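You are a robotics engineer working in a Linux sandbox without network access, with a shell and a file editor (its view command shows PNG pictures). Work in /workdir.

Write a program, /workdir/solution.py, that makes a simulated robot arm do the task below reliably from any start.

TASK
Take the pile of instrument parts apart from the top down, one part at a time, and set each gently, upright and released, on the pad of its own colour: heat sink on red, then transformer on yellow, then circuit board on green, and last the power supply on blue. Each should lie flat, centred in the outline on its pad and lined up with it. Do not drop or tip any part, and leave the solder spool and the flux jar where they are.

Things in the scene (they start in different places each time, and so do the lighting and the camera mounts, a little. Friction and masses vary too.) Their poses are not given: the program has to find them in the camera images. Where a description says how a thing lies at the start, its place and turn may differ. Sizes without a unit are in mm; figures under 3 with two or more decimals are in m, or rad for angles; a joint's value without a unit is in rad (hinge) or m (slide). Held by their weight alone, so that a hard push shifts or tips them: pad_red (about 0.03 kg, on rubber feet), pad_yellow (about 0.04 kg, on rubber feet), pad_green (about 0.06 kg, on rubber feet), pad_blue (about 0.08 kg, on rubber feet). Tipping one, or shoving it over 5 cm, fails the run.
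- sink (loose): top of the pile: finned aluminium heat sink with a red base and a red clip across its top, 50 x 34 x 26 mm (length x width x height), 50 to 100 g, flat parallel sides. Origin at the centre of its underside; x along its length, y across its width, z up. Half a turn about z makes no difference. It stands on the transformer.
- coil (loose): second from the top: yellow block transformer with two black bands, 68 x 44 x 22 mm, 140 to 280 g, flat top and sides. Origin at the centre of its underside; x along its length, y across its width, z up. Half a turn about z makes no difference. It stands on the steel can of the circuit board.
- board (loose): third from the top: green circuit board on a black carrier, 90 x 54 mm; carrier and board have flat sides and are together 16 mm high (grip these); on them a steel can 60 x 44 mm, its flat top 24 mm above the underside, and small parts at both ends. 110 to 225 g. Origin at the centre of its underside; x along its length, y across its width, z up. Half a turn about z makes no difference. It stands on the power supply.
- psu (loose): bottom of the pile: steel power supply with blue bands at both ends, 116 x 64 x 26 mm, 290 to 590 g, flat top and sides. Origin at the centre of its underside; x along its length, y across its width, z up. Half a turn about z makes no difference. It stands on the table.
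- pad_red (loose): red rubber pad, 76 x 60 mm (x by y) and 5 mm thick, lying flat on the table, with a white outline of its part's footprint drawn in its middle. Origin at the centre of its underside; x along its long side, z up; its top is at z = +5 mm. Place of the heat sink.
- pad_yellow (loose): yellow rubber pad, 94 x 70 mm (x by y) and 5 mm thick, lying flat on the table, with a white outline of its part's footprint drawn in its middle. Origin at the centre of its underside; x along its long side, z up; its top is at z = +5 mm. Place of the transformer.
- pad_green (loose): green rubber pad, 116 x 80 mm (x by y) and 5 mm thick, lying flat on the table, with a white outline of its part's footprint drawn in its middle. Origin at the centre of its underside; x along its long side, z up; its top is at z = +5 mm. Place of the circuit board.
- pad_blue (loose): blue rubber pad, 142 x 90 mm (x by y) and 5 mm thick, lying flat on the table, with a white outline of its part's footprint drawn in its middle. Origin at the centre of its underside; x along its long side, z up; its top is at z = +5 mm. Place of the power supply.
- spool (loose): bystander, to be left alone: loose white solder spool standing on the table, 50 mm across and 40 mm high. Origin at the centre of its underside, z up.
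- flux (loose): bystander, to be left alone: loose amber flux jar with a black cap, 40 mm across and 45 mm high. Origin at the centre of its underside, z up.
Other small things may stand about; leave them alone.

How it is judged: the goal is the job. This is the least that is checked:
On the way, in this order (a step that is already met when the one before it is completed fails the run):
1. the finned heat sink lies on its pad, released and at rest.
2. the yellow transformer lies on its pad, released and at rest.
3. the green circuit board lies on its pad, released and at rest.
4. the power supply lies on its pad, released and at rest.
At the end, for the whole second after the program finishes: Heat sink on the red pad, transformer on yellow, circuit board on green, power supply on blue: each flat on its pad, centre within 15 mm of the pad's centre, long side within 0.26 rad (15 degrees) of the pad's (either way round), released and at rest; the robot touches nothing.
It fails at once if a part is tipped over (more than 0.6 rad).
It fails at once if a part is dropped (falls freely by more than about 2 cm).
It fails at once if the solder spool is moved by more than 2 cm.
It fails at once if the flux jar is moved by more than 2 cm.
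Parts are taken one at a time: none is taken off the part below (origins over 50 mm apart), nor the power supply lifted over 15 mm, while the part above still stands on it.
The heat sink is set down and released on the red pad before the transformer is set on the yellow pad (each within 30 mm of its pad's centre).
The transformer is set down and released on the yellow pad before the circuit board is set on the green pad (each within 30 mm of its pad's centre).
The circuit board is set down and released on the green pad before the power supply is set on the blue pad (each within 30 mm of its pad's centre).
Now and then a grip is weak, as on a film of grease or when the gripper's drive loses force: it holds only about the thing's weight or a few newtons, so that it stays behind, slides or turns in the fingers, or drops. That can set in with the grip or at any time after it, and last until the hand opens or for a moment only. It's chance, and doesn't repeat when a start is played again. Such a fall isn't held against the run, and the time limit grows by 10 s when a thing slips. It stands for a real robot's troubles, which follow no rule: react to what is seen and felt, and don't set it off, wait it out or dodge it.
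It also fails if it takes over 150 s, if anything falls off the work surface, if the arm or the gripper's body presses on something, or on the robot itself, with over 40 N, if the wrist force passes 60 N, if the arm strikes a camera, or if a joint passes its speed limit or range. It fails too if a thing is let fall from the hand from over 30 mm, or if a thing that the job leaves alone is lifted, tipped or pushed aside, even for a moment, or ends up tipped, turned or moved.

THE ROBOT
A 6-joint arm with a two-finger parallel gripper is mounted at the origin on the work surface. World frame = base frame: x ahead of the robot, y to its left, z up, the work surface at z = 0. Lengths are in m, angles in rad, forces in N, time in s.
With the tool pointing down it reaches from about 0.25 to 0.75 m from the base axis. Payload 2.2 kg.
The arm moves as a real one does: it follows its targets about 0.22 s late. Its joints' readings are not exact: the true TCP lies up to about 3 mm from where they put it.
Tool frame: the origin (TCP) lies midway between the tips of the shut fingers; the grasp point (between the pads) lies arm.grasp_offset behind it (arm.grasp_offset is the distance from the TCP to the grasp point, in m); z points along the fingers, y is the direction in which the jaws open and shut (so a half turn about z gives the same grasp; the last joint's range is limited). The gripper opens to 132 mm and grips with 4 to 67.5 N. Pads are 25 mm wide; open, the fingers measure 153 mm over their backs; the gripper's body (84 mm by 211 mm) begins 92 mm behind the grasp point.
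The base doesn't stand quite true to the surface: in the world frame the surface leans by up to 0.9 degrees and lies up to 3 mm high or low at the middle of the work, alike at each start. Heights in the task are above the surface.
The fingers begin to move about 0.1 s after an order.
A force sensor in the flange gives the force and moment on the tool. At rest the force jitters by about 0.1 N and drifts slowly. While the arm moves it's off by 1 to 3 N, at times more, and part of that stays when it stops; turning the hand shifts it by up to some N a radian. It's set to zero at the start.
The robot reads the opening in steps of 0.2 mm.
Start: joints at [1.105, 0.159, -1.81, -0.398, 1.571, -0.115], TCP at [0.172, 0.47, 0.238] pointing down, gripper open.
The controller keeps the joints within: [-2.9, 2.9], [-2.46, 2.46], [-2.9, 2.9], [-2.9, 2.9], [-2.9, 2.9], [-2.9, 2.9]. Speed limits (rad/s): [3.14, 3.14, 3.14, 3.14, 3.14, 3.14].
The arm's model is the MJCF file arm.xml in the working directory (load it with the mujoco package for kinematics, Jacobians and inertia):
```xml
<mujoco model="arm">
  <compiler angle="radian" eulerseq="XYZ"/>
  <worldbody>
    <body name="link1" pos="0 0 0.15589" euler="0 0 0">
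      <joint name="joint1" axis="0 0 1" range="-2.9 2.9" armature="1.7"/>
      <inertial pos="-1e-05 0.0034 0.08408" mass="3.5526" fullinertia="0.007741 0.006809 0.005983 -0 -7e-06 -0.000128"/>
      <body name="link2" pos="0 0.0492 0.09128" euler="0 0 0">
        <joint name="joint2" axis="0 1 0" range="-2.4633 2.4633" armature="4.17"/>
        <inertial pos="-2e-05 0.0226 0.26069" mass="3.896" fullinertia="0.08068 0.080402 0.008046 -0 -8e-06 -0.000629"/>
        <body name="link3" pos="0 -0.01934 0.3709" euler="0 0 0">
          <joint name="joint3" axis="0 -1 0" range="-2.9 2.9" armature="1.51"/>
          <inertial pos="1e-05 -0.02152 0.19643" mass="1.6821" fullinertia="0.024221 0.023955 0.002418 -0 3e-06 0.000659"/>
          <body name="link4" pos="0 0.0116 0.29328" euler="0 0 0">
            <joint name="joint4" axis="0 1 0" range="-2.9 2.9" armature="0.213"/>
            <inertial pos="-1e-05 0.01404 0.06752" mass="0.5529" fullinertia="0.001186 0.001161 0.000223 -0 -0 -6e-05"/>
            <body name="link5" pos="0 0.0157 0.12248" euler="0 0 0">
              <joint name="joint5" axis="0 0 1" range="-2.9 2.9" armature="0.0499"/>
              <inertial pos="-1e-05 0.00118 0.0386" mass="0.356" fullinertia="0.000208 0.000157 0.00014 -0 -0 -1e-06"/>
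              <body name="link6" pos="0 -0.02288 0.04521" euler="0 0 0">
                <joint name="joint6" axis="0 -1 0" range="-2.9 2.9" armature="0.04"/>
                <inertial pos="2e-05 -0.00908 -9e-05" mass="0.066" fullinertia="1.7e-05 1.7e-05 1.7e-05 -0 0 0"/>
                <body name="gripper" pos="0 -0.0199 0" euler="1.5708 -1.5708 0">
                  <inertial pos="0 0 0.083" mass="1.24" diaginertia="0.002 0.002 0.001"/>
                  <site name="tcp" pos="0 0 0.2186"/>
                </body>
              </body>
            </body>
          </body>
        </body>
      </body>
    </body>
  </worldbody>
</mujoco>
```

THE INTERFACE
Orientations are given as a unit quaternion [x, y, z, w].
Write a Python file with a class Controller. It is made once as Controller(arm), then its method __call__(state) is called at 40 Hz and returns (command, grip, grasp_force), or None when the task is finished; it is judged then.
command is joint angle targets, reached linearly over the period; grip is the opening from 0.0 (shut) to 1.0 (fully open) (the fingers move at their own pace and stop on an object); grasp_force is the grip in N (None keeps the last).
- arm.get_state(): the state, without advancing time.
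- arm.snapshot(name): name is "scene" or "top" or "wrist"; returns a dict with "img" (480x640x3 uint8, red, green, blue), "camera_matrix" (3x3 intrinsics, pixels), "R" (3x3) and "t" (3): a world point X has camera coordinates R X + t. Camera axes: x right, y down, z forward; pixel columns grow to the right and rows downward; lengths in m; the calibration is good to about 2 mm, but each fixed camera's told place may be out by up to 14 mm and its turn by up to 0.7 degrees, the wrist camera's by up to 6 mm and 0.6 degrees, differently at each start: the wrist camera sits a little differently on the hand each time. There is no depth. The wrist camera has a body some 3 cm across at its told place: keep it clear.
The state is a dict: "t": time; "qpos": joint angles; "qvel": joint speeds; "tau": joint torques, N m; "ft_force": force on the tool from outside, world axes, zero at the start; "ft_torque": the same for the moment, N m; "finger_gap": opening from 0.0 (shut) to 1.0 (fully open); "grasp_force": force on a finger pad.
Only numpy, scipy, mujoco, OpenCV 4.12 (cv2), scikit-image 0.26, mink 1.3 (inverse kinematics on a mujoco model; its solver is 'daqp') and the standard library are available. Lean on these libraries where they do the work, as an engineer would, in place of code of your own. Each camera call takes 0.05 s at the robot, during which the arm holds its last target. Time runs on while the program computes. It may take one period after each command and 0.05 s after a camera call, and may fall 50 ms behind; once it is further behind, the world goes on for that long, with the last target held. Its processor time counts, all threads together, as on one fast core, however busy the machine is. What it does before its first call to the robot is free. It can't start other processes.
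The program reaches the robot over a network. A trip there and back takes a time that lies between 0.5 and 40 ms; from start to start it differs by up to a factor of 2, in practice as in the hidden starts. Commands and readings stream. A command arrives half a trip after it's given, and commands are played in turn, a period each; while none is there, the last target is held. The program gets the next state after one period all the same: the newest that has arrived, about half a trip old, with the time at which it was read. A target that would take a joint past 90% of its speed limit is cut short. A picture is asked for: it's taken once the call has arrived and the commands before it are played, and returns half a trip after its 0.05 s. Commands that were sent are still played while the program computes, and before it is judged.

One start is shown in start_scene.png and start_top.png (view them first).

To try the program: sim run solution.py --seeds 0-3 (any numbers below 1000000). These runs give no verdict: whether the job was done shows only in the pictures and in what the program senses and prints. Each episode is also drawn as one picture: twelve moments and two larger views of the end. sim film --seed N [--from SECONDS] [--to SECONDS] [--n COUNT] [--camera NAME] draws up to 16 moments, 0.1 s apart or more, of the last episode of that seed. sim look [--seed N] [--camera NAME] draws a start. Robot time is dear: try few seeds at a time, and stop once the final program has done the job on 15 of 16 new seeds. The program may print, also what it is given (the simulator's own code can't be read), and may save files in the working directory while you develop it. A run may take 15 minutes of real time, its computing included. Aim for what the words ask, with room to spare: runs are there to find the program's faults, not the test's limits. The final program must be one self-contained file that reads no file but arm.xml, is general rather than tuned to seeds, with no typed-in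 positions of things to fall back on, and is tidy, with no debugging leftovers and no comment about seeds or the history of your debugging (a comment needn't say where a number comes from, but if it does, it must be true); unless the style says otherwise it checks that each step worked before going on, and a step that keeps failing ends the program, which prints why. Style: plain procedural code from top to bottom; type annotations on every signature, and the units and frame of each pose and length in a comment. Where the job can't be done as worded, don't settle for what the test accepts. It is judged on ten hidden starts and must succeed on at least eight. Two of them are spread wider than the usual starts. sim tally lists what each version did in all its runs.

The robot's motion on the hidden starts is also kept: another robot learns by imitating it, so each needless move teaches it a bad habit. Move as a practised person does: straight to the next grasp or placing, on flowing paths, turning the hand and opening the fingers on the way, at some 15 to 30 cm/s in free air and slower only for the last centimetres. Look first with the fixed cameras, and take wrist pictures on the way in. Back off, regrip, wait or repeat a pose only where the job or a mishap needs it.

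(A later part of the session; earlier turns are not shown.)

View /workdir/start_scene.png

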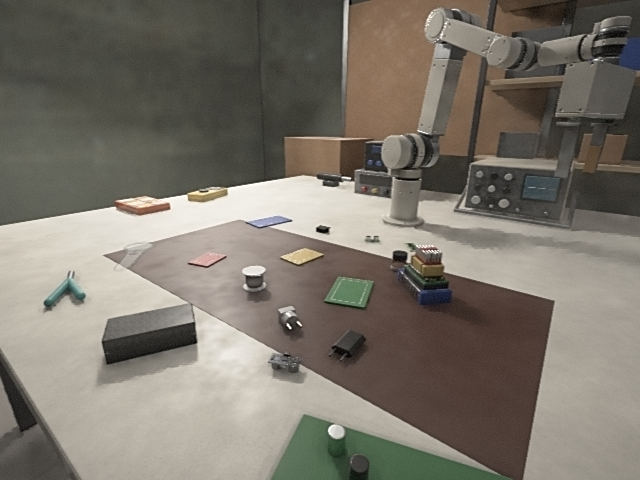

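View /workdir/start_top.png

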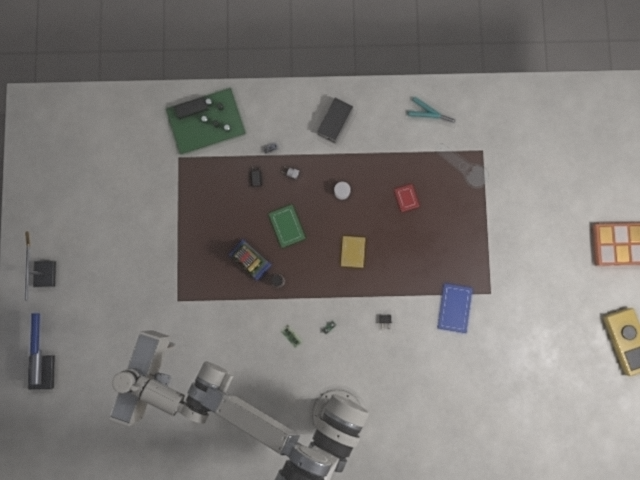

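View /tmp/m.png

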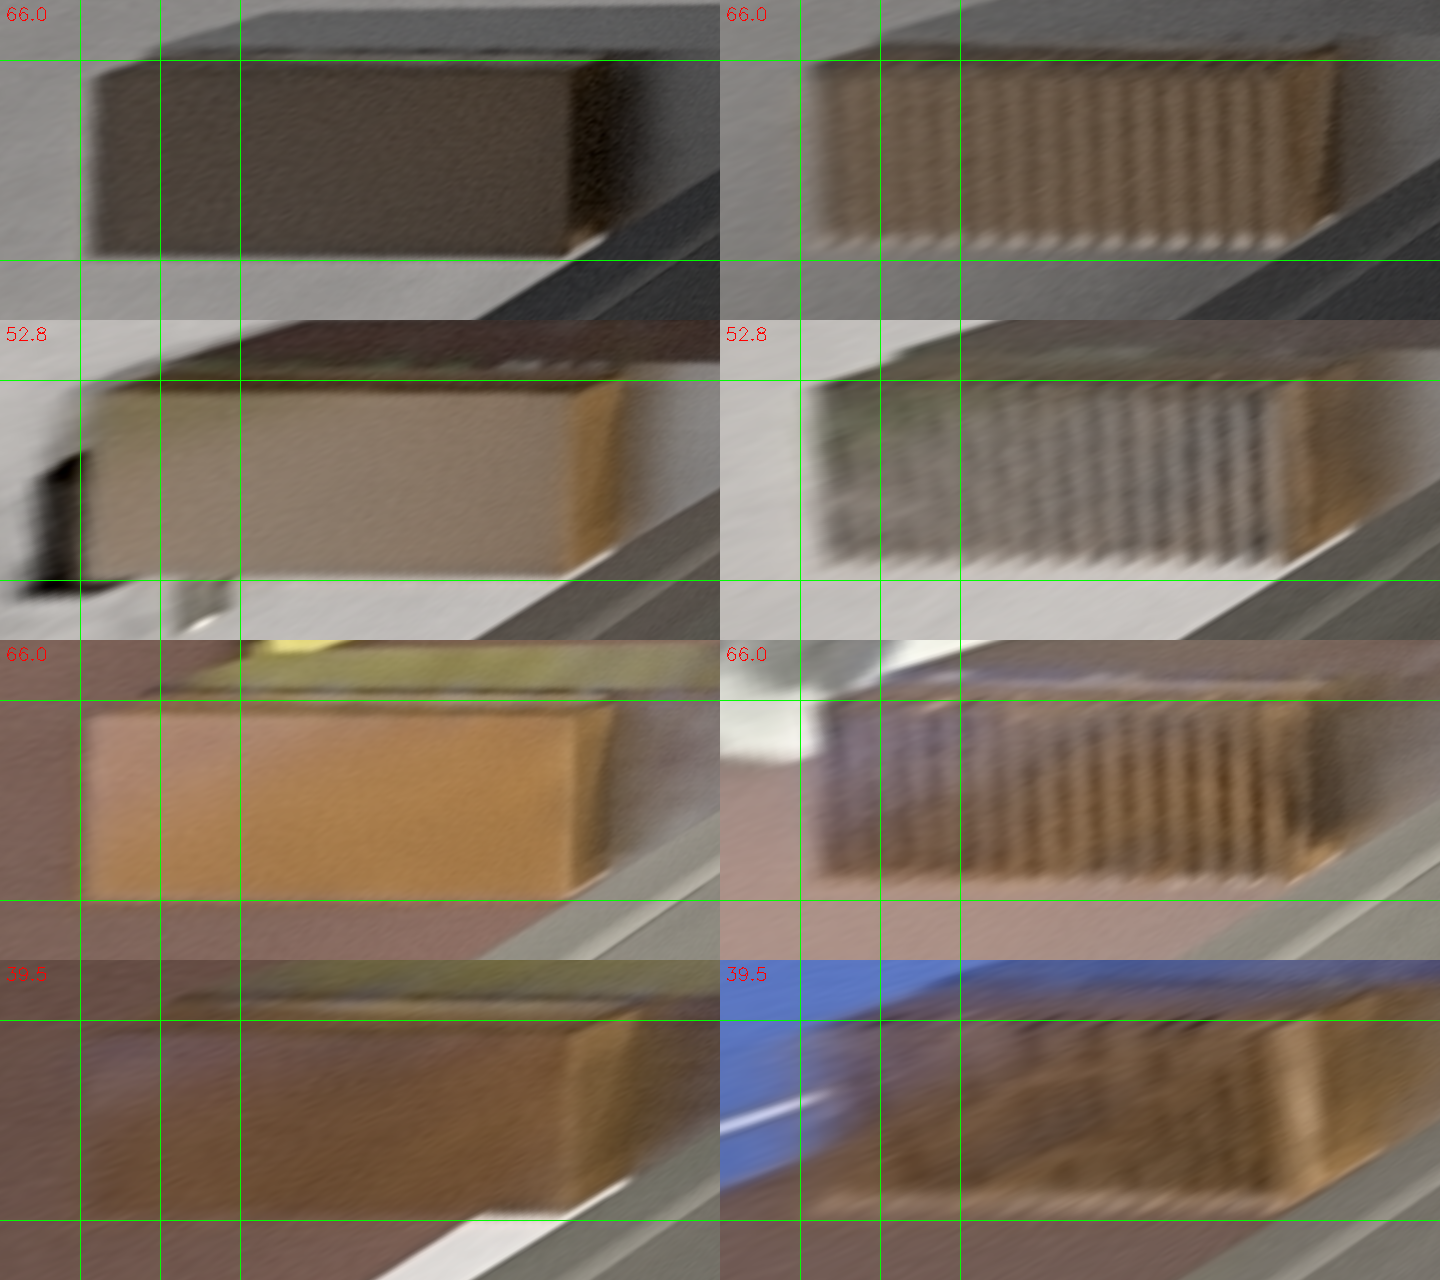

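```bash
cd /workdir; cat > dev/t_c.py <<'E'
import sys,pickle,glob,time; sys.path.insert(0,'.')
from solution import *
np.set_printoptions(precision=2,suppress=True,linewidth=200)
for f in sorted(glob.glob('dev/looks/top_*.png')):
    im=cv2.imread(f)[150:345,165:520,::-1].astype('f4'); b=cv2.medianBlur(im.astype('u1'),5).astype('f4'); row=[]
    for c in range(4):
        s=cue_strength(b,c); m=cv2.erode(s,np.ones((7,7))); k=np.unravel_index(m.argmax(),m.shape); row.append(f'{b[k].astype(int)} {s[k]:.0f} {s[k]/b[k].max():.2f}')
    s=cue_strength(b,0); print(*row,' mat',np.percentile(s,[50,90,98]),np.percentile(s/b.max(2),[98]))
E
python dev/t_c.py
```

```text
[116  56  57] 59 0.51 [176 170  96] 74 0.42 [ 65 100  72] 28 0.28 [ 64  83 138] 55 0.40  mat [10. 16. 17.] [0.21]
[125  57  57] 68 0.54 [167 161  86] 75 0.45 [ 79 130  90] 40 0.31 [ 59  78 134] 56 0.42  mat [12. 17. 18.] [0.22]
[147  65  66] 81 0.55 [162 152  82] 70 0.43 [ 70 117  81] 36 0.31 [ 62  82 143] 61 0.43  mat [13. 18. 20.] [0.23]
[135  59  60] 75 0.56 [138 123  73] 50 0.36 [ 70 112  80] 32 0.29 [ 57  71 115] 44 0.38  mat [12. 15. 16.] [0.21]
[127  51  52] 75 0.59 [157 136  79] 57 0.36 [ 65 112  74] 38 0.34 [ 61  81 139] 58 0.42  mat [14. 17. 18.] [0.24]
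[128  60  61] 67 0.52 [158 148  86] 62 0.39 [62 97 68] 29 0.30 [ 69  85 142] 57 0.40  mat [11. 14. 15.] [0.19]
[133  57  58] 75 0.56 [157 146  80] 66 0.42 [ 69 112  79] 33 0.29 [ 63  84 148] 64 0.43  mat [14. 17. 18.] [0.23]
[131  60  61] 70 0.53 [132 117  69] 48 0.36 [ 66 106  74] 32 0.30 [ 67  80 125] 45 0.36  mat [11. 14. 16.] [0.2]
[120  56  57] 63 0.52 [158 145  81] 64 0.41 [ 63 108  72] 36 0.33 [ 59  82 144] 62 0.43  mat [13. 17. 19.] [0.23]
[112  56  57] 55 0.49 [142 120  73] 47 0.33 [ 72 114  82] 32 0.28 [ 55  70 120] 50 0.42  mat [12. 15. 18.] [0.21]
[131  69  71] 60 0.46 [140 124  69] 55 0.39 [ 62 103  72] 31 0.30 [ 52  71 128] 57 0.45  mat [11. 16. 17.] [0.23]
[148  88  90] 58 0.39 [132 114  69] 45 0.34 [61 93 67] 26 0.28 [ 61  76 122] 46 0.38  mat [11. 14. 16.] [0.19]
[122  56  58] 64 0.52 [154 136  78] 58 0.38 [ 65 113  76] 37 0.33 [ 67  85 144] 59 0.41  mat [13. 17. 18.] [0.23]
[128  58  59] 69 0.54 [171 152  90] 62 0.36 [ 73 114  81] 33 0.29 [ 48  65 117] 52 0.44  mat [13. 17. 18.] [0.23]
[119  58  58] 61 0.51 [169 151  89] 62 0.37 [ 65 109  74] 35 0.32 [ 51  64 108] 44 0.41  mat [13. 16. 17.] [0.23]
[135  61  62] 73 0.54 [171 147  89] 58 0.34 [ 69 109  78] 31 0.28 [ 64  78 127] 49 0.39  mat [12. 17. 21.] [0.2]
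[156  83  84] 72 0.46 [139 135  73] 62 0.45 [ 65 103  74] 29 0.28 [ 53  67 114] 47 0.41  mat [12. 14. 15.] [0.22]
[140  58  58] 82 0.59 [164 151  84] 67 0.41 [ 64 104  72] 32 0.31 [ 49  64 112] 48 0.43  mat [12. 17. 17.] [0.22]
[147  62  63] 84 0.57 [156 131  75] 56 0.36 [ 65 102  74] 28 0.27 [ 58  76 129] 53 0.41  mat [12. 17. 21.] [0.22]
[148  64  64] 84 0.57 [162 151  84] 67 0.41 [59 97 67] 30 0.31 [ 55  67 111] 44 0.40  mat [11. 15. 16.] [0.21]
[152  68  69] 83 0.55 [156 147  83] 64 0.41 [56 83 60] 23 0.28 [ 57  72 118] 46 0.39  mat [12. 16. 17.] [0.22]
[143  59  60] 83 0.58 [149 129  74] 55 0.37 [56 90 64] 26 0.29 [ 51  70 127] 57 0.45  mat [13. 17. 18.] [0.23]
[119  50  51] 68 0.57 [168 151  80] 71 0.42 [ 60 101  70] 31 0.31 [ 55  69 113] 44 0.39  mat [12. 14. 15.] [0.23]
[117  53  54] 63 0.54 [167 154  87] 67 0.40 [ 89 132  96] 36 0.27 [ 59  74 122] 48 0.39  mat [13. 16. 17.] [0.22]
```

```bash
cd /workdir; python - <<'E'
s=open('solution.py').read()
s=s.replace("""RED, YELLOW, GREEN, BLUE, PALE = range(5)
""","""RED, YELLOW, GREEN, BLUE, PALE = range(5)
CLEAR_CUE = (35, 30, 16, 26, 70)  # per cue, a strength that counts as clear (of 255)
""")
s=s.replace("(70 if cue == PALE else 35)","CLEAR_CUE[int(cue)]")
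a=s.index("    coloured = cue_strength(view.image, part.colour)");b=s.index("def find_pile")
s=s[:a]+'''    strength = cv2.medianBlur(cue_strength(view.image, part.colour), 5) / CLEAR_CUE[part.colour]
    pixel = np.linalg.inv(view.camera)[2, 3] / view.lens[0, 0]
    for threshold in (1.0, 0.6, 1.6):
        _, _, stats, centres = cv2.connectedComponentsWithStats((strength > threshold).astype(np.uint8))
        sizes = stats[:, cv2.CC_STAT_AREA] * pixel ** 2 / np.prod(part.pad_size)
        spots = [back_project(view, centre, 0.0) for centre in centres[(sizes > 0.5) & (sizes < 1.6)]]
        sightings = [locate(view, PAD_EDGES[index], make_pose(spot), (0.02, 0.02, 0, 0, 0, np.pi / 2))
                     for spot in spots if np.hypot(*spot[:2]) < 0.85]
        best = max(sightings, key=lambda sighting: sighting.support, default=None)
        if best and best.support > 0.5:
            return best
    return None


'''+s[b:]
open('solution.py','w').write(s)
E
OMP_NUM_THREADS=1 python dev/t_top.py
```

View /tmp/m.png

```text
[-2.77 -5.23 -1.78  0.04 -0.05  0.11  0.96  0.03] truth -3.07,-5.22,-1.99 .12,-.14,.43
[-0.91 -1.82 -1.43 -0.18  0.01  0.34  0.95  0.02] [2.94 2.42 2.69 0.14 0.07 0.2  0.09 0.02] [6.46 6.87 5.65 0.44 0.15 0.74 1.   0.15] [0.73 0.73 0.75 0.75 0.75 0.77 0.77 0.82]
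True 0.43 [0.77 1.   0.8  0.78 0.81 0.39 0.12 0.15]
True 0.32 [0.84 1.   0.8  0.77 0.76 0.68 0.17 0.14]
True 0.25 [0.76 1.   0.94 0.7  0.75 0.66 0.2  0.14]
True 0.23 [0.85 1.   1.   0.77 0.74 0.6  0.29 0.22]
True 0.25 [0.55 1.   0.95 0.76 0.79 0.14 0.15 0.15]
True 0.3 [0.8  1.   0.96 0.8  0.86 0.22 0.2  0.21]
True 0.33 [0.7  1.   1.   0.73 0.73 0.25 0.18 0.17]
True 0.3 [0.89 1.   1.   0.72 0.3  0.55 0.09 0.18]
True 0.31 [0.88 1.   1.   0.82 0.75 0.22 0.3  0.13]
True 0.32 [0.82 1.   1.   0.87 0.74 0.15 0.15 0.27]
True 0.29 [0.8  1.   1.   0.73 0.83 0.31 0.17 0.15]
True 0.33 [0.88 1.   0.99 0.71 0.75 0.24 0.16 0.17]
True 0.31 [0.75 1.   0.98 0.8  0.69 0.33 0.09 0.22]
True 0.31 [0.86 1.   1.   0.85 0.69 0.24 0.33 0.17]
True 0.33 [0.86 1.   0.98 0.7  0.78 0.8  0.21 0.15]
True 0.32 [0.94 1.   1.   0.82 0.72 0.26 0.09 0.23]
True 0.33 [0.85 1.   0.77 0.89 0.78 0.26 0.29 0.15]
True 0.37 [0.82 1.   0.86 0.79 0.59 0.67 0.15 0.15]
True 0.34 [0.86 1.   1.   0.8  0.72 0.23 0.15 0.3 ]
True 0.35 [0.92 1.   1.   0.83 0.74 0.41 0.1  0.23]
True 0.35 [0.91 1.   1.   0.8  0.69 0.29 0.17 0.16]
True 0.43 [0.89 1.   0.98 0.77 0.41 0.56 0.12 0.15]
True 0.33 [0.85 1.   0.98 0.82 0.81 0.17 0.17 0.17]
True 0.31 [0.93 1.   0.97 0.76 0.8  0.35 0.2  0.16]
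True 0.31 [0.89 1.   1.   0.86 0.78 0.19 0.13 0.26]
True 0.29 [0.68 1.   0.79 0.66 0.47 0.22 0.21 0.13]
True 0.32 [0.67 1.   0.99 0.84 0.66 0.7  0.28 0.15]
True 0.35 [0.7  1.   1.   0.96 0.73 0.76 0.27 0.3 ]
```

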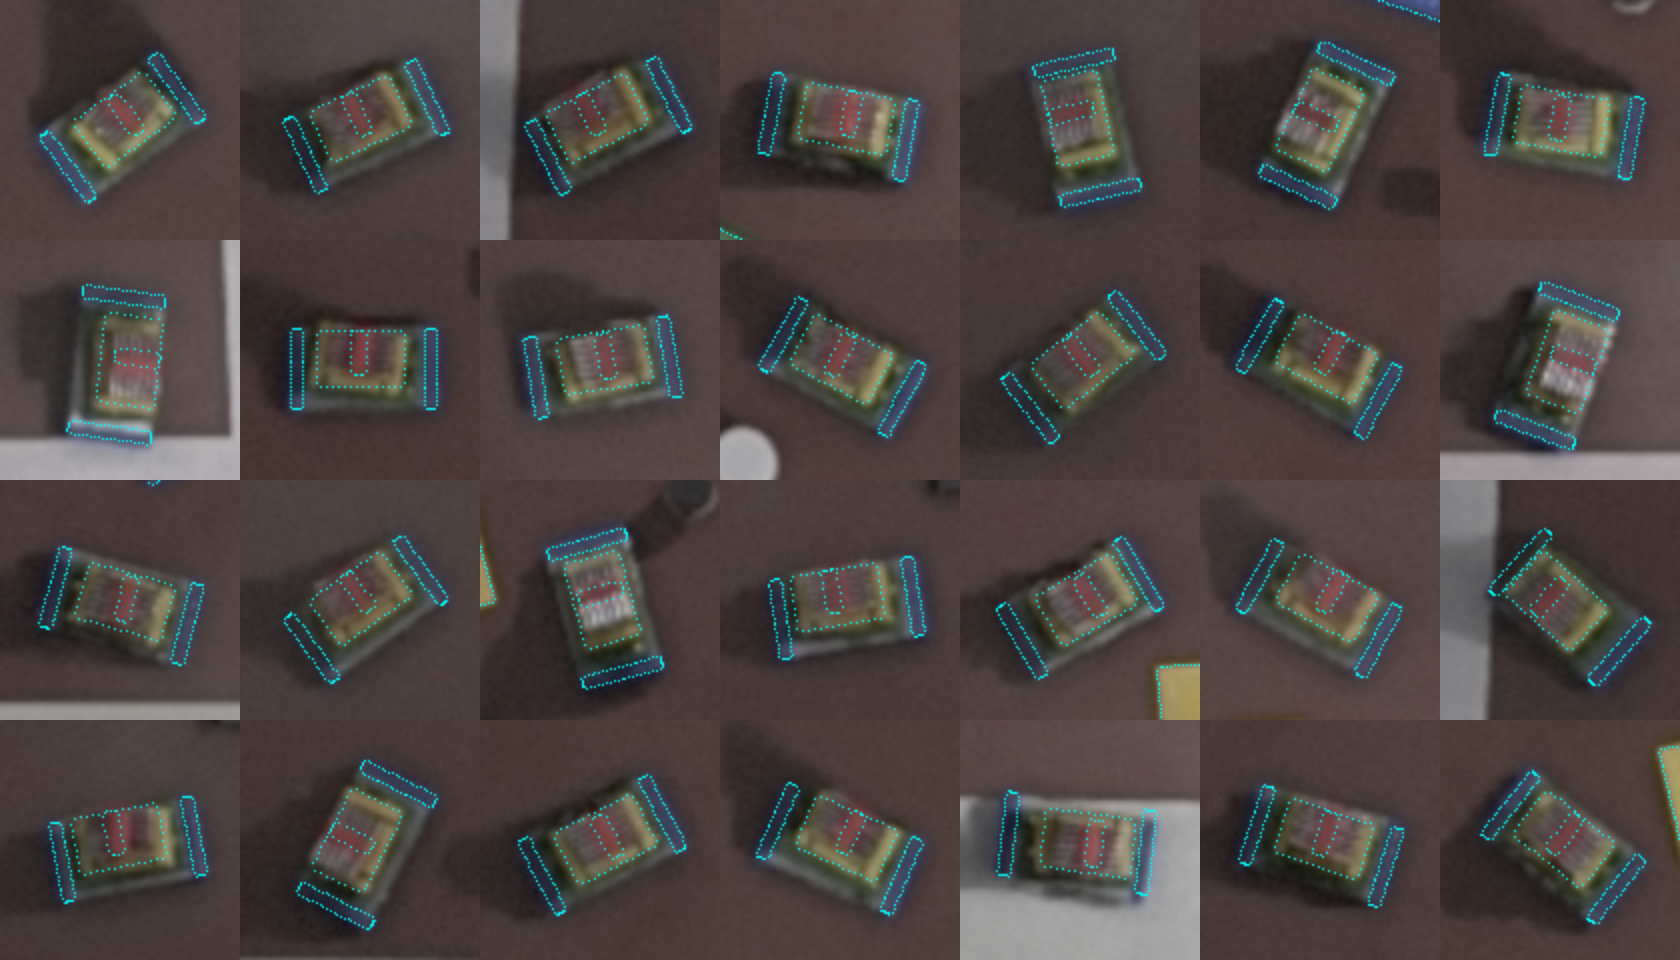

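```bash
cd /workdir; python - <<'E'
s=open('solution.py').read()
a=s.index("    blue, yellow = (cv2.GaussianBlur");b=s.index("        spot = back_project(view, pixel, PARTS[0].level)")
s=s[:a]+'''    together = np.ones(view.image.shape[:2], np.float32)
    for cue, sigma in ((RED, 4), (YELLOW, 8), (BLUE, 16)):
        strength = np.nan_to_num(cue_strength(bare.image, cue)) / CLEAR_CUE[cue]
        together *= cv2.GaussianBlur(np.clip(strength - 0.5, 0, 1), (0, 0), sigma) + 0.002
    sightings = []
    for _ in range(3):
        pixel = cv2.minMaxLoc(together)[3]
        cv2.circle(together, pixel, 12, 0, -1)
'''+s[b:]
s=s.replace("where blue and yellow meet away","where red, yellow and blue meet away").replace("spot = back_project(view, pixel, PARTS[0].level)","spot = back_project(view, pixel, PARTS[0].level + PARTS[0].size[2])")
open('solution.py','w').write(s)
E
OMP_NUM_THREADS=1 python dev/t_top.py | awk 'NR>2{printf "%s | ", $0; if(NR%2==0) print ""}'
cat > dev/tail.py <<'E'


# ---- development recorder
import pickle as _pk, hashlib as _h, time as _t
_REC=dict(pics=[],log=[],fits=[],ev=[])
_NAMES={id(e):n for n,e in zip('sink coil board psu padr pady padg padb pile'.split(),[p.edges for p in PARTS]+PAD_EDGES+[PILE_EDGES])}
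class _Arm:
    def __init__(s,a): s.a=a
    def get_state(s): return s.a.get_state()
    def snapshot(s,n):
        c=s.a.snapshot(n); r=_C[0].robot
        _REC['pics'].append(dict(c,name=n,tag='%.1f'%r.state['t'],state=r.state,opening=r.opening)); return c
_C=[]
_locate=locate
def locate(view,edges,guess,spread,*a,**k):
    t=_t.process_time(); r=_locate(view,edges,guess,spread,*a,**k)
    _REC['fits'].append(dict(pic=len(_REC['pics'])-1,name=_NAMES.get(id(edges),'?'),guess=guess,spread=spread,pose=r.pose,support=r.support,doubt=r.doubt,camera=view.camera,mask=np.packbits(np.isnan(view.image[...,0])),cpu=_t.process_time()-t,t=_C[0].robot.state['t'])); return r
_stay=stay
def stay(robot):
    _REC['ev'].append(('stay',robot.state['t'],hand_pose(robot),push_felt(robot))); _stay(robot)
_Ctl=Controller
class Controller(_Ctl):
    def __init__(self,arm):
        _C.append(self); super().__init__(_Arm(arm))
    def save(self):
        top=[p for p in _REC['pics'] if p['name']=='top'][0]; tag=_h.md5(np.round(top['t'],5).tobytes()).hexdigest()[:6]
        _REC['mount']=(self.robot.told_mount,self.robot.true_mount); _pk.dump(_REC,open(f'/workdir/dev/data/run_{tag}.pkl','wb')); print('tag',tag)
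    def __call__(self,state):
        try: r=super().__call__(state)
        except Exception: self.save(); raise
        R=self.robot
        _REC['log'].append(dict(state,cmd=planned(R,R.clock),hand=place_of(hand_pose(R)),opening=R.opening,held=R.held.name if R.held else None,clock=R.clock))
        if 'inject' in globals() and r is not None: r=inject(R,r)
        if r is None: self.save()
        return r
E
cat > dev/go.sh <<'E'
#!/bin/bash
cd /workdir; cat solution.py dev/tail.py $2 > dev/run.py; sim run dev/run.py --seeds $1
E
chmod +x dev/go.sh; dev/go.sh 1
```

```text
True 0.23 [0.77 1.   0.8  0.78 0.81] | False 0.21 [0.84 1.   0.8  0.77] | 
False 0.1 [0.76 1.   0.94 0.7 ] | True 0.26 [0.85 1.   1.   0.77 0.75] | 
False 0.12 [0.55 1.   0.95 0.76] | False 0.12 [0.8  1.   0.96 0.8 ] | 
True 0.18 [0.7  1.   1.   0.73 0.73] | False 0.12 [0.89 1.   1.   0.72] | 
False 0.13 [0.88 1.   1.   0.82] | True 0.18 [0.82 1.   1.   0.87 0.73] | 
True 0.18 [0.8  1.   1.   0.73 0.85] | False 0.15 [0.88 1.   0.99 0.71] | 
True 0.19 [0.75 1.   0.98 0.8  0.7 ] | False 0.2 [0.86 1.   1.   0.85 0.2 ] | 
False 0.16 [0.86 1.   0.98 0.7 ] | False 0.14 [0.94 1.   1.   0.82] | 
False 0.14 [0.85 1.   0.77 0.89] | False 0.13 [0.82 1.   0.86 0.79] | 
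False 0.14 [0.86 1.   1.   0.8 ] | False 0.14 [0.92 1.   1.   0.83] | 
False 0.13 [0.91 1.   1.   0.8 ] | False 0.13 [0.89 1.   0.98 0.77] | 
False 0.13 [0.85 1.   0.98 0.82] | True 0.18 [0.93 1.   0.97 0.76 0.81] | 
True 0.18 [0.89 1.   1.   0.86 0.77] | False 0.14 [0.68 1.   0.79 0.66] | 
False 0.12 [0.67 1.   0.99 0.84] | False 0.15 [0.7  1.   1.   0.96] | 
seed 1: ran (32.05 s, 0.43 s of it while the program computed)
  peaks (forces smoothed over 0.04 s; joint_speed as a share of its limit): {'wrist_N': 21.48, 'joint_speed': 0.46}
  printed:
    6.8 s, heat sink: on its pad
    14.1 s, transformer: on its pad
    20.4 s, circuit board: on its pad
    22.7 s, power supply: the fingers were stopped on the way down
    28.4 s, power supply: it lies askew on its pad
    29.8 s, power supply: on its pad
    tag 1bcba6
seed 1 drawn, picture: /workdir/pics/film_8_1.png
1 run
```

```bash
cd /workdir; cat > dev/an.py <<'E'
import sys,pickle; sys.path.insert(0,'.')
from solution import *
np.set_printoptions(precision=1,suppress=True,linewidth=200)
d=pickle.load(open(f'dev/data/run_{sys.argv[1]}.pkl','rb'))
E=dict(zip('sink coil board psu padr pady padg padb pile'.split(),[p.edges for p in PARTS]+PAD_EDGES+[PILE_EDGES]))
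ims={}
U=np.array([1000,1000,1000,57.3,57.3])
for f in d['fits']:
    p=d['pics'][f['pic']]
    if p['name']!='wrist': continue
    rel=place_of(np.linalg.inv(f['guess'])@f['pose'])
    print(f"{f['t']:5.1f} p{f['pic']:<2d} {f['name']:6s} sup {f['support']:.2f} at",place_of(f['pose'])*U,'vs guess',rel*U,'doubt',f['doubt'][:3]*1000,f"cpu {f['cpu']*1000:.0f}")
    if f['pic'] not in ims:
        im=p['img'][...,::-1].copy(); m=np.unpackbits(f['mask']).reshape(480,640); cv2.drawContours(im,cv2.findContours(m,cv2.RETR_LIST,cv2.CHAIN_APPROX_NONE)[0],-1,(0,0,0),1); cv2.putText(im,f"p{f['pic']} {p['tag']}",(5,20),0,.6,(0,255,255),2); ims[f['pic']]=im
    if f['name'] in E:
      S=f['camera']@f['pose']
      for u in project(p['camera_matrix'],S,outline_points(E[f['name']],S)).round().astype(int): cv2.circle(ims[f['pic']],tuple(u),1,(255,0,255) if f['name']!='pile' else (255,255,0),-1)
for e in d['ev']: print(e[0],round(e[1],2),place_of(e[2])*U,round(e[3],1))
a=int(sys.argv[2]) if len(sys.argv)>2 else 0
ims=[i[:420] for i in ims.values()][a:a+15]
while len(ims)%3: ims.append(ims[0]*0)
cv2.imwrite('/tmp/m.png',np.vstack([np.hstack(ims[i:i+3]) for i in range(0,len(ims),3)]))
E
cat > dev/lg.py <<'E'
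import sys,pickle,numpy as np
np.set_printoptions(precision=1,suppress=True,linewidth=200)
d=pickle.load(open(f'dev/data/run_{sys.argv[1]}.pkl','rb')); U=np.array([1000,1000,1000,57.3,57.3]); st=int(sys.argv[4]) if len(sys.argv)>4 else 1
for l in [l for l in d['log'] if float(sys.argv[2])<=l['t']<=float(sys.argv[3])][::st]: print(f"{l['t']:.3f}",(l['cmd']*U)[:4],(l['hand']*U)[:4],f"open {l['opening']*1000:.0f} gap {l['finger_gap']*132:.1f} gf {l['grasp_force']:.1f}",l['ft_force'],l['ft_torque']*100)
E
python dev/an.py 1bcba6; python dev/lg.py 1bcba6 22.2 23.0; python dev/lg.py 1bcba6 5.6 6.9 2
```

View /tmp/m.png

```text
  2.7 p2  pile   sup 0.76 at [556.4 -59.3   0.  -56.2   0. ] vs guess [26.7 -2.3  0.  -1.   0. ] doubt [0.2 0.3 0.1] cpu 52
  2.7 p2  sink   sup 0.79 at [557.2 -59.4  73.  -45.8   0. ] vs guess [ 0.5  0.6  1.  10.4  0. ] doubt [0.5 0.4 2. ] cpu 16
  2.7 p2  coil   sup 0.79 at [556.5 -60.2  50.  -48.2   0. ] vs guess [ 0.8 -0.5  0.   8.   0. ] doubt [0.3 0.4 0.1] cpu 12
  3.1 p3  sink   sup 0.93 at [557.8 -58.9  71.8 -45.1   0. ] vs guess [ 0.1  0.8 -1.1  0.7 -0. ] doubt [0.1 0.1 1.3] cpu 12
  5.1 p4  sink   sup 0.93 at [ 563.8 -195.3  102.3  -26.6    1.4] vs guess [-0.5 -0.  -1.4  0.   1.9] doubt [1.9 0.1 2. ] cpu 12
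  5.1 p4  padr   sup 1.00 at [ 565.1 -305.3    0.3  -12.6    0. ] vs guess [ 1.2 -3.3  0.3 -0.3  0. ] doubt [0.2 0.3 0.9] cpu 12
  6.8 p5  sink   sup 0.84 at [ 566.6 -306.2    6.   -12.6   -0.1] vs guess [ 1.2 -0.4 -0.  -0.  -0. ] doubt [0.4 0.2 1.1] cpu 16
  8.7 p6  coil   sup 0.95 at [557.1 -60.1  49.7 -48.3   0. ] vs guess [ 0.3  0.6 -0.3 -0.1  0. ] doubt [0.8 0.3 2.5] cpu 16
  8.7 p6  board  sup 0.48 at [563.1 -69.5  26.  -52.2   0. ] vs guess [12.2 -0.1  0.   4.  -0. ] doubt [0.4 0.3 0.1] cpu 16
 11.4 p7  coil   sup 1.00 at [524.2 297.2  76.5 -13.5  -1.2] vs guess [-0.6 -0.  -4.4 -0.  -1.1] doubt [0.7 0.1 4. ] cpu 8
 11.4 p7  pady   sup 1.00 at [519.3 403.7   1.4  -2.9  -0. ] vs guess [ 3.5 -3.6  1.4 -0.3 -0. ] doubt [0.2 0.6 1.1] cpu 12
 14.1 p8  coil   sup 1.00 at [519.4 403.5   1.8  -2.8  -0.1] vs guess [-0.3 -0.4 -0.2  0.2 -0. ] doubt [0.4 0.5 1.5] cpu 12
 16.3 p9  board  sup 0.54 at [556.2 -59.9  27.7 -53.4  -0. ] vs guess [ 0.4 -0.5  1.7  2.7 -0. ] doubt [0.3 0.4 1. ] cpu 16
 16.3 p9  psu    sup 0.89 at [557.  -59.5   0.  -56.3   0. ] vs guess [ 0.5  0.4  0.  -0.2  0. ] doubt [0.2 0.6 0.1] cpu 8
 16.7 p10 board  sup 0.61 at [556.3 -60.5  25.6 -54.   -0. ] vs guess [ 0.5 -0.3 -2.  -0.6 -0. ] doubt [0.2 0.1 0.6] cpu 28
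 19.0 p11 board  sup 0.65 at [ 423.2 -209.4   74.7  -18.6    4.8] vs guess [-1.1  0.   2.4  0.   4.6] doubt [2.  0.1 3.7] cpu 12
 19.0 p11 padg   sup 0.98 at [ 352.5 -292.1   -0.2    1.7    0. ] vs guess [ 0.8 -1.5 -0.2  0.9  0. ] doubt [0.6 0.6 1.8] cpu 12
 20.4 p12 board  sup 0.43 at [ 353.9 -293.6    7.3    1.8   -0.2] vs guess [ 0.4 -0.1 -1.5  0.2  0. ] doubt [0.2 0.3 1.4] cpu 20
 22.3 p13 psu    sup 0.94 at [557.6 -60.4   2.7 -56.1   0. ] vs guess [ 1.1  0.   2.7  0.2 -0. ] doubt [0.2 0.5 1.4] cpu 16
 24.0 p14 psu    sup 1.00 at [563.1 -56.4   2.8 -56.4   0.1] vs guess [  5.5   4.    0.8 -56.4   0.1] doubt [0.3 0.3 0.8] cpu 248
 24.6 p15 psu    sup 1.00 at [563.1 -56.4   3.1 -56.4   0.1] vs guess [-0.   0.   0.3  0.   0. ] doubt [0.2 0.2 0.7] cpu 8
 27.1 p16 psu    sup 0.94 at [533.4 110.5  68.1 -25.1   4.5] vs guess [-2.  -0.  -4.2 -0.   4.2] doubt [4.1 0.1 8.5] cpu 8
 27.1 p16 padb   sup 1.00 at [517.9 216.    0.2  -5.1   0. ] vs guess [ 0.7  0.8  0.2 -0.2  0. ] doubt [0.2 0.7 1.1] cpu 16
 28.4 p17 psu    sup 0.83 at [521.6 221.    9.9  -4.8  -0.4] vs guess [ 1.3  4.  -0.7  0.3  0. ] doubt [0.1 0.6 1.8] cpu 12
 29.8 p18 psu    sup 0.80 at [520.6 216.7   8.6  -4.8   0.3] vs guess [-1.  -4.3  6.6 -4.8  0.3] doubt [0.3 0.5 0.9] cpu 224
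stay 6.7 [ 565.5 -305.6   12.1  -12.6   -0.1] 3.3
stay 13.96 [520.5 403.9  11.5  -2.9   1.1] 1.4
stay 20.27 [ 354.5 -293.5   10.4    1.6   -4.7] 4.2
stay 22.7 [553.2 -65.5  24.3 -55.9   0. ] 27.7
stay 28.27 [521.2 217.   20.9  -5.1  -4.6] 17.6
22.208 [550.  -67.5  45.9 -54.3] [ 515.  -110.6   71.8  -45.2] open 78 gap 78.1 gf 0.0 [-8.4  4.4  0.5] [  3.3   4.  -11.9]
22.233 [551.7 -65.6  42.  -54.8] [ 518.9 -106.2   70.6  -46.3] open 78 gap 78.1 gf 0.0 [-8.   4.3  0.5] [  2.8   3.6 -11.6]
22.258 [553.1 -63.9  38.  -55.2] [ 522.8 -102.    69.1  -47.3] open 78 gap 78.1 gf 0.0 [-7.4  5.2  1. ] [  4.    3.6 -12. ]
22.283 [554.3 -62.6  34.1 -55.5] [526.4 -98.   67.3 -48.3] open 78 gap 78.1 gf 0.0 [-8.8  4.3  1.7] [  3.2   3.4 -12.8]
22.308 [555.2 -61.6  30.3 -55.8] [529.8 -94.2  65.2 -49.3] open 78 gap 78.1 gf 0.0 [-8.1  4.  -0.2] [  4.8   2.6 -12. ]
22.400 [555.9 -60.8  26.7 -56. ] [538.8 -82.1  54.7 -52.1] open 78 gap 78.1 gf 0.0 [-9.6  5.7 -0.2] [  5.6   0.1 -14.2]
22.425 [556.4 -60.3  23.3 -56.1] [540.3 -79.5  51.4 -52.7] open 78 gap 78.1 gf 0.0 [-8.4  4.3 -0.8] [  6.    1.8 -12.7]
22.450 [556.7 -59.9  20.3 -56.2] [541.7 -77.2  48.5 -53.2] open 78 gap 78.1 gf 0.0 [-8.8  4.8 -0.3] [  5.3   3.5 -13.1]
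22.475 [557.  -59.8  17.6 -56.3] [543.1 -75.1  45.9 -53.7] open 78 gap 78.1 gf 0.0 [-8.8  5.1  0.3] [  4.2   3.5 -12.8]
22.500 [557.1 -59.8  15.4 -56.3] [544.5 -73.4  43.4 -54.1] open 78 gap 78.1 gf 0.0 [-10.8   4.4   0.7] [  2.5   3.5 -13.6]
22.525 [557.2 -59.8  13.5 -56.3] [545.8 -71.9  41.  -54.5] open 78 gap 78.1 gf 0.0 [-9.8  4.4  0.8] [  3.    3.3 -13.4]
22.550 [557.3 -59.9  12.1 -56.2] [547.  -70.6  38.6 -54.8] open 78 gap 78.1 gf 0.0 [-9.4  4.9 -0.1] [  2.8   3.  -13.2]
22.575 [557.4 -60.1  10.9 -56.2] [548.1 -69.5  36.  -55.1] open 78 gap 78.1 gf 0.0 [-8.6  6.3  0.8] [  2.    2.6 -12.3]
22.600 [557.4 -60.2  10.1 -56.2] [549.1 -68.5  33.5 -55.3] open 78 gap 78.1 gf 0.0 [-9.5  5.9  0.9] [  1.4   5.9 -13.8]
22.625 [557.5 -60.3   9.5 -56.2] [550.  -67.6  30.9 -55.5] open 78 gap 78.1 gf 0.0 [-10.4   4.5   0.8] [ -0.    4.9 -13.6]
22.650 [557.5 -60.3   9.1 -56.1] [550.9 -66.8  28.3 -55.7] open 78 gap 78.1 gf 0.0 [-10.3   3.8   1. ] [ -0.1   3.7 -12.6]
22.675 [557.6 -60.4   8.8 -56.1] [551.7 -66.1  25.8 -55.9] open 78 gap 78.1 gf 0.0 [-8.9  4.3  0.6] [  0.7   4.1 -13.2]
22.700 [557.6 -60.4  24.3 -56.1] [553.2 -65.5  24.3 -55.9] open 78 gap 78.1 gf 12.4 [-22.9   4.9  28.5] [127.  151.1  16.9]
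22.725 [557.6 -60.4  24.3 -56.1] [556.  -64.6  23.8 -56. ] open 78 gap 78.1 gf 11.6 [-14.1   8.3  25.9] [176.7  28.9  14.3]
22.750 [557.6 -60.4  24.3 -56.1] [558.3 -63.9  23.4 -56. ] open 78 gap 78.1 gf 9.1 [-9.8  8.6 20. ] [152.5 -34.1   4.9]
22.775 [557.6 -60.4  24.3 -56.1] [559.8 -63.3  22.9 -56. ] open 78 gap 78.1 gf 10.8 [-9.6 10.1 22.8] [184.6 -57.1   8.5]
22.800 [557.6 -60.4  24.3 -56.1] [560.6 -62.8  22.6 -56. ] open 78 gap 78.1 gf 9.5 [-9.2 10.6 18.8] [170.1 -82.3   1.5]
22.825 [557.6 -60.4  24.3 -56.1] [560.8 -62.6  22.7 -56.1] open 78 gap 78.1 gf 6.3 [-11.3   8.1  14. ] [111.6  -1.7   1.8]
22.850 [557.6 -60.4  24.3 -56.1] [560.8 -62.5  22.6 -56.1] open 78 gap 78.1 gf 6.8 [-9.9  6.2 14.3] [ 71.9 -40.7  -9. ]
22.875 [557.6 -60.4  24.3 -56.1] [560.8 -62.4  22.6 -56.1] open 78 gap 78.1 gf 7.6 [-9.9  6.  16.8] [ 63.4 -53.1 -11.1]
22.900 [557.6 -60.4  24.3 -56.1] [560.8 -62.4  22.6 -56.2] open 78 gap 78.1 gf 7.6 [-9.1  6.1 16.1] [ 67.2 -63.9 -11.3]
22.925 [557.6 -60.4  24.3 -56.1] [560.6 -62.5  22.8 -56.2] open 78 gap 78.1 gf 6.8 [-9.2  5.3 14.9] [ 46.  -53.1 -13.9]
22.950 [557.6 -60.4  24.3 -56.1] [560.4 -62.6  22.9 -56.2] open 78 gap 78.1 gf 6.4 [-9.4  4.9 14.7] [ 25.4 -47.  -16.1]
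22.975 [557.6 -60.4  24.3 -56.1] [560.1 -62.7  23.1 -56.2] open 78 gap 78.1 gf 5.9 [-9.8  3.7 13.2] [  7.5 -38.3 -18.7]
23.000 [557.6 -60.4  24.3 -56.1] [559.9 -62.9  23.2 -56.3] open 78 gap 78.1 gf 5.4 [-10.3   3.   12.7] [-14.9 -32.5 -20.8]
5.600 [ 565.1 -305.3   66.   -12.6] [ 565.9 -290.8  100.5  -14.5] open 0 gap 33.9 gf 10.0 [-8.3  1.3 -0.5] [-8.5  5.  -5.2]
5.650 [ 565.1 -305.3   58.   -12.6] [ 565.2 -295.3   95.1  -14. ] open 0 gap 33.9 gf 10.0 [-7.5  0.6 -1.5] [-6.   8.5 -4.7]
5.700 [ 565.1 -305.3   50.   -12.6] [ 565.2 -298.8   89.1  -13.6] open 0 gap 33.9 gf 10.0 [-8.7 -0.2 -0.8] [-8.1  5.8 -5.7]
5.750 [ 565.1 -305.3   42.1  -12.6] [ 565.5 -301.4   82.2  -13.3] open 0 gap 33.9 gf 10.0 [-8.1  2.5 -1.3] [-5.   7.  -4.9]
5.800 [ 565.1 -305.3   34.6  -12.6] [ 566.2 -303.4   75.3  -13.1] open 0 gap 33.9 gf 10.0 [-7.9  0.7 -1.1] [-3.7  5.8 -5.4]
5.850 [ 565.1 -305.3   27.9  -12.6] [ 567.2 -305.    68.5  -12.9] open 0 gap 33.9 gf 10.0 [-8.4  0.7 -0.9] [-3.2  5.7 -5.5]
5.900 [ 565.1 -305.3   22.4  -12.6] [ 568.2 -306.4   61.8  -12.8] open 0 gap 33.9 gf 10.0 [-8.6  1.1 -0.3] [-4.8  2.  -6.1]
5.950 [ 565.1 -305.3   18.3  -12.6] [ 568.6 -307.    54.6  -12.7] open 0 gap 33.9 gf 10.0 [-9.2  0.9 -1.2] [-3.2  4.  -6.3]
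6.000 [ 565.1 -305.3   15.6  -12.6] [ 568.4 -307.2   47.2  -12.7] open 0 gap 33.9 gf 10.0 [-9.4 -0.7 -0.1] [-2.1  6.  -4.9]
6.050 [ 565.1 -305.3   14.   -12.6] [ 568.2 -307.2   40.2  -12.7] open 0 gap 33.9 gf 10.0 [-7.4 -0.1  0.1] [-2.9  5.1 -5.4]
6.100 [ 565.1 -305.3   13.2  -12.6] [ 567.9 -307.1   33.9  -12.6] open 0 gap 33.9 gf 10.0 [-8.4  1.2 -0.6] [-1.7  4.7 -5.3]
6.150 [ 565.1 -305.3   12.9  -12.6] [ 567.3 -306.8   28.3  -12.6] open 0 gap 33.9 gf 10.0 [-7.7  1.1 -1.1] [-1.9  4.2 -4.7]
6.200 [ 565.1 -305.3   12.6  -12.6] [ 566.7 -306.3   23.6  -12.6] open 0 gap 33.9 gf 10.0 [-8.7  1.8 -0.6] [-0.3  5.7 -5. ]
6.250 [ 565.1 -305.3   12.4  -12.6] [ 566.2 -306.    20.2  -12.6] open 0 gap 33.9 gf 10.0 [-8.2  1.6 -0.3] [-1.1  5.9 -4.8]
6.300 [ 565.1 -305.3   12.1  -12.6] [ 566.  -305.8   17.8  -12.6] open 0 gap 33.9 gf 10.0 [-8.   0.7 -1.4] [-1.9  5.6 -5.3]
6.350 [ 565.1 -305.3   11.9  -12.6] [ 565.9 -305.7   16.2  -12.6] open 0 gap 33.9 gf 10.0 [-8.5  0.5 -1.3] [-0.6  4.9 -5.6]
6.400 [ 565.1 -305.3   11.6  -12.6] [ 565.8 -305.7   15.2  -12.6] open 0 gap 33.9 gf 10.0 [-8.3  1.  -0.2] [-1.6  4.4 -6.2]
6.450 [ 565.1 -305.3   11.4  -12.6] [ 565.7 -305.7   14.4  -12.6] open 0 gap 33.9 gf 10.0 [-7.9  0.7 -0.7] [-1.3  5.2 -5.3]
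6.500 [ 565.1 -305.3   11.1  -12.6] [ 565.7 -305.7   13.7  -12.6] open 0 gap 33.9 gf 10.0 [-7.7  0.4 -0.7] [-2.5  4.2 -5.6]
6.550 [ 565.1 -305.3   10.9  -12.6] [ 565.6 -305.6   13.2  -12.6] open 0 gap 33.9 gf 10.0 [-7.7  1.2 -0.4] [-1.3  4.7 -5.1]
6.600 [ 565.1 -305.3   10.6  -12.6] [ 565.5 -305.6   12.7  -12.6] open 0 gap 33.9 gf 10.0 [-7.7  1.  -0.8] [-2.1  4.4 -5.4]
6.650 [ 565.1 -305.3   10.4  -12.6] [ 565.5 -305.5   12.3  -12.6] open 0 gap 33.9 gf 10.0 [-7.9  0.8 -0.4] [-1.7  4.1 -5.2]
6.700 [ 565.1 -305.3   12.1  -12.6] [ 565.5 -305.6   12.1  -12.6] open 48 gap 33.9 gf 10.0 [-9.   0.7  2.8] [11.  23.9 -4.5]
6.750 [ 565.1 -305.3   12.1  -12.6] [ 565.7 -305.7   12.   -12.6] open 48 gap 33.9 gf 10.0 [-8.6  1.4  3.6] [15.6 29.7 -5. ]
6.800 [ 565.1 -305.3   12.1  -12.6] [ 565.8 -305.7   12.   -12.6] open 48 gap 33.9 gf 10.0 [-9.2  1.5  3.7] [19.7 37.9 -4.6]
6.850 [ 565.1 -305.3   12.1  -12.6] [ 565.7 -305.7   11.8  -12.6] open 48 gap 37.2 gf 0.0 [-8.4  1.2 -0.8] [ 1.3  9.1 -5.8]
```

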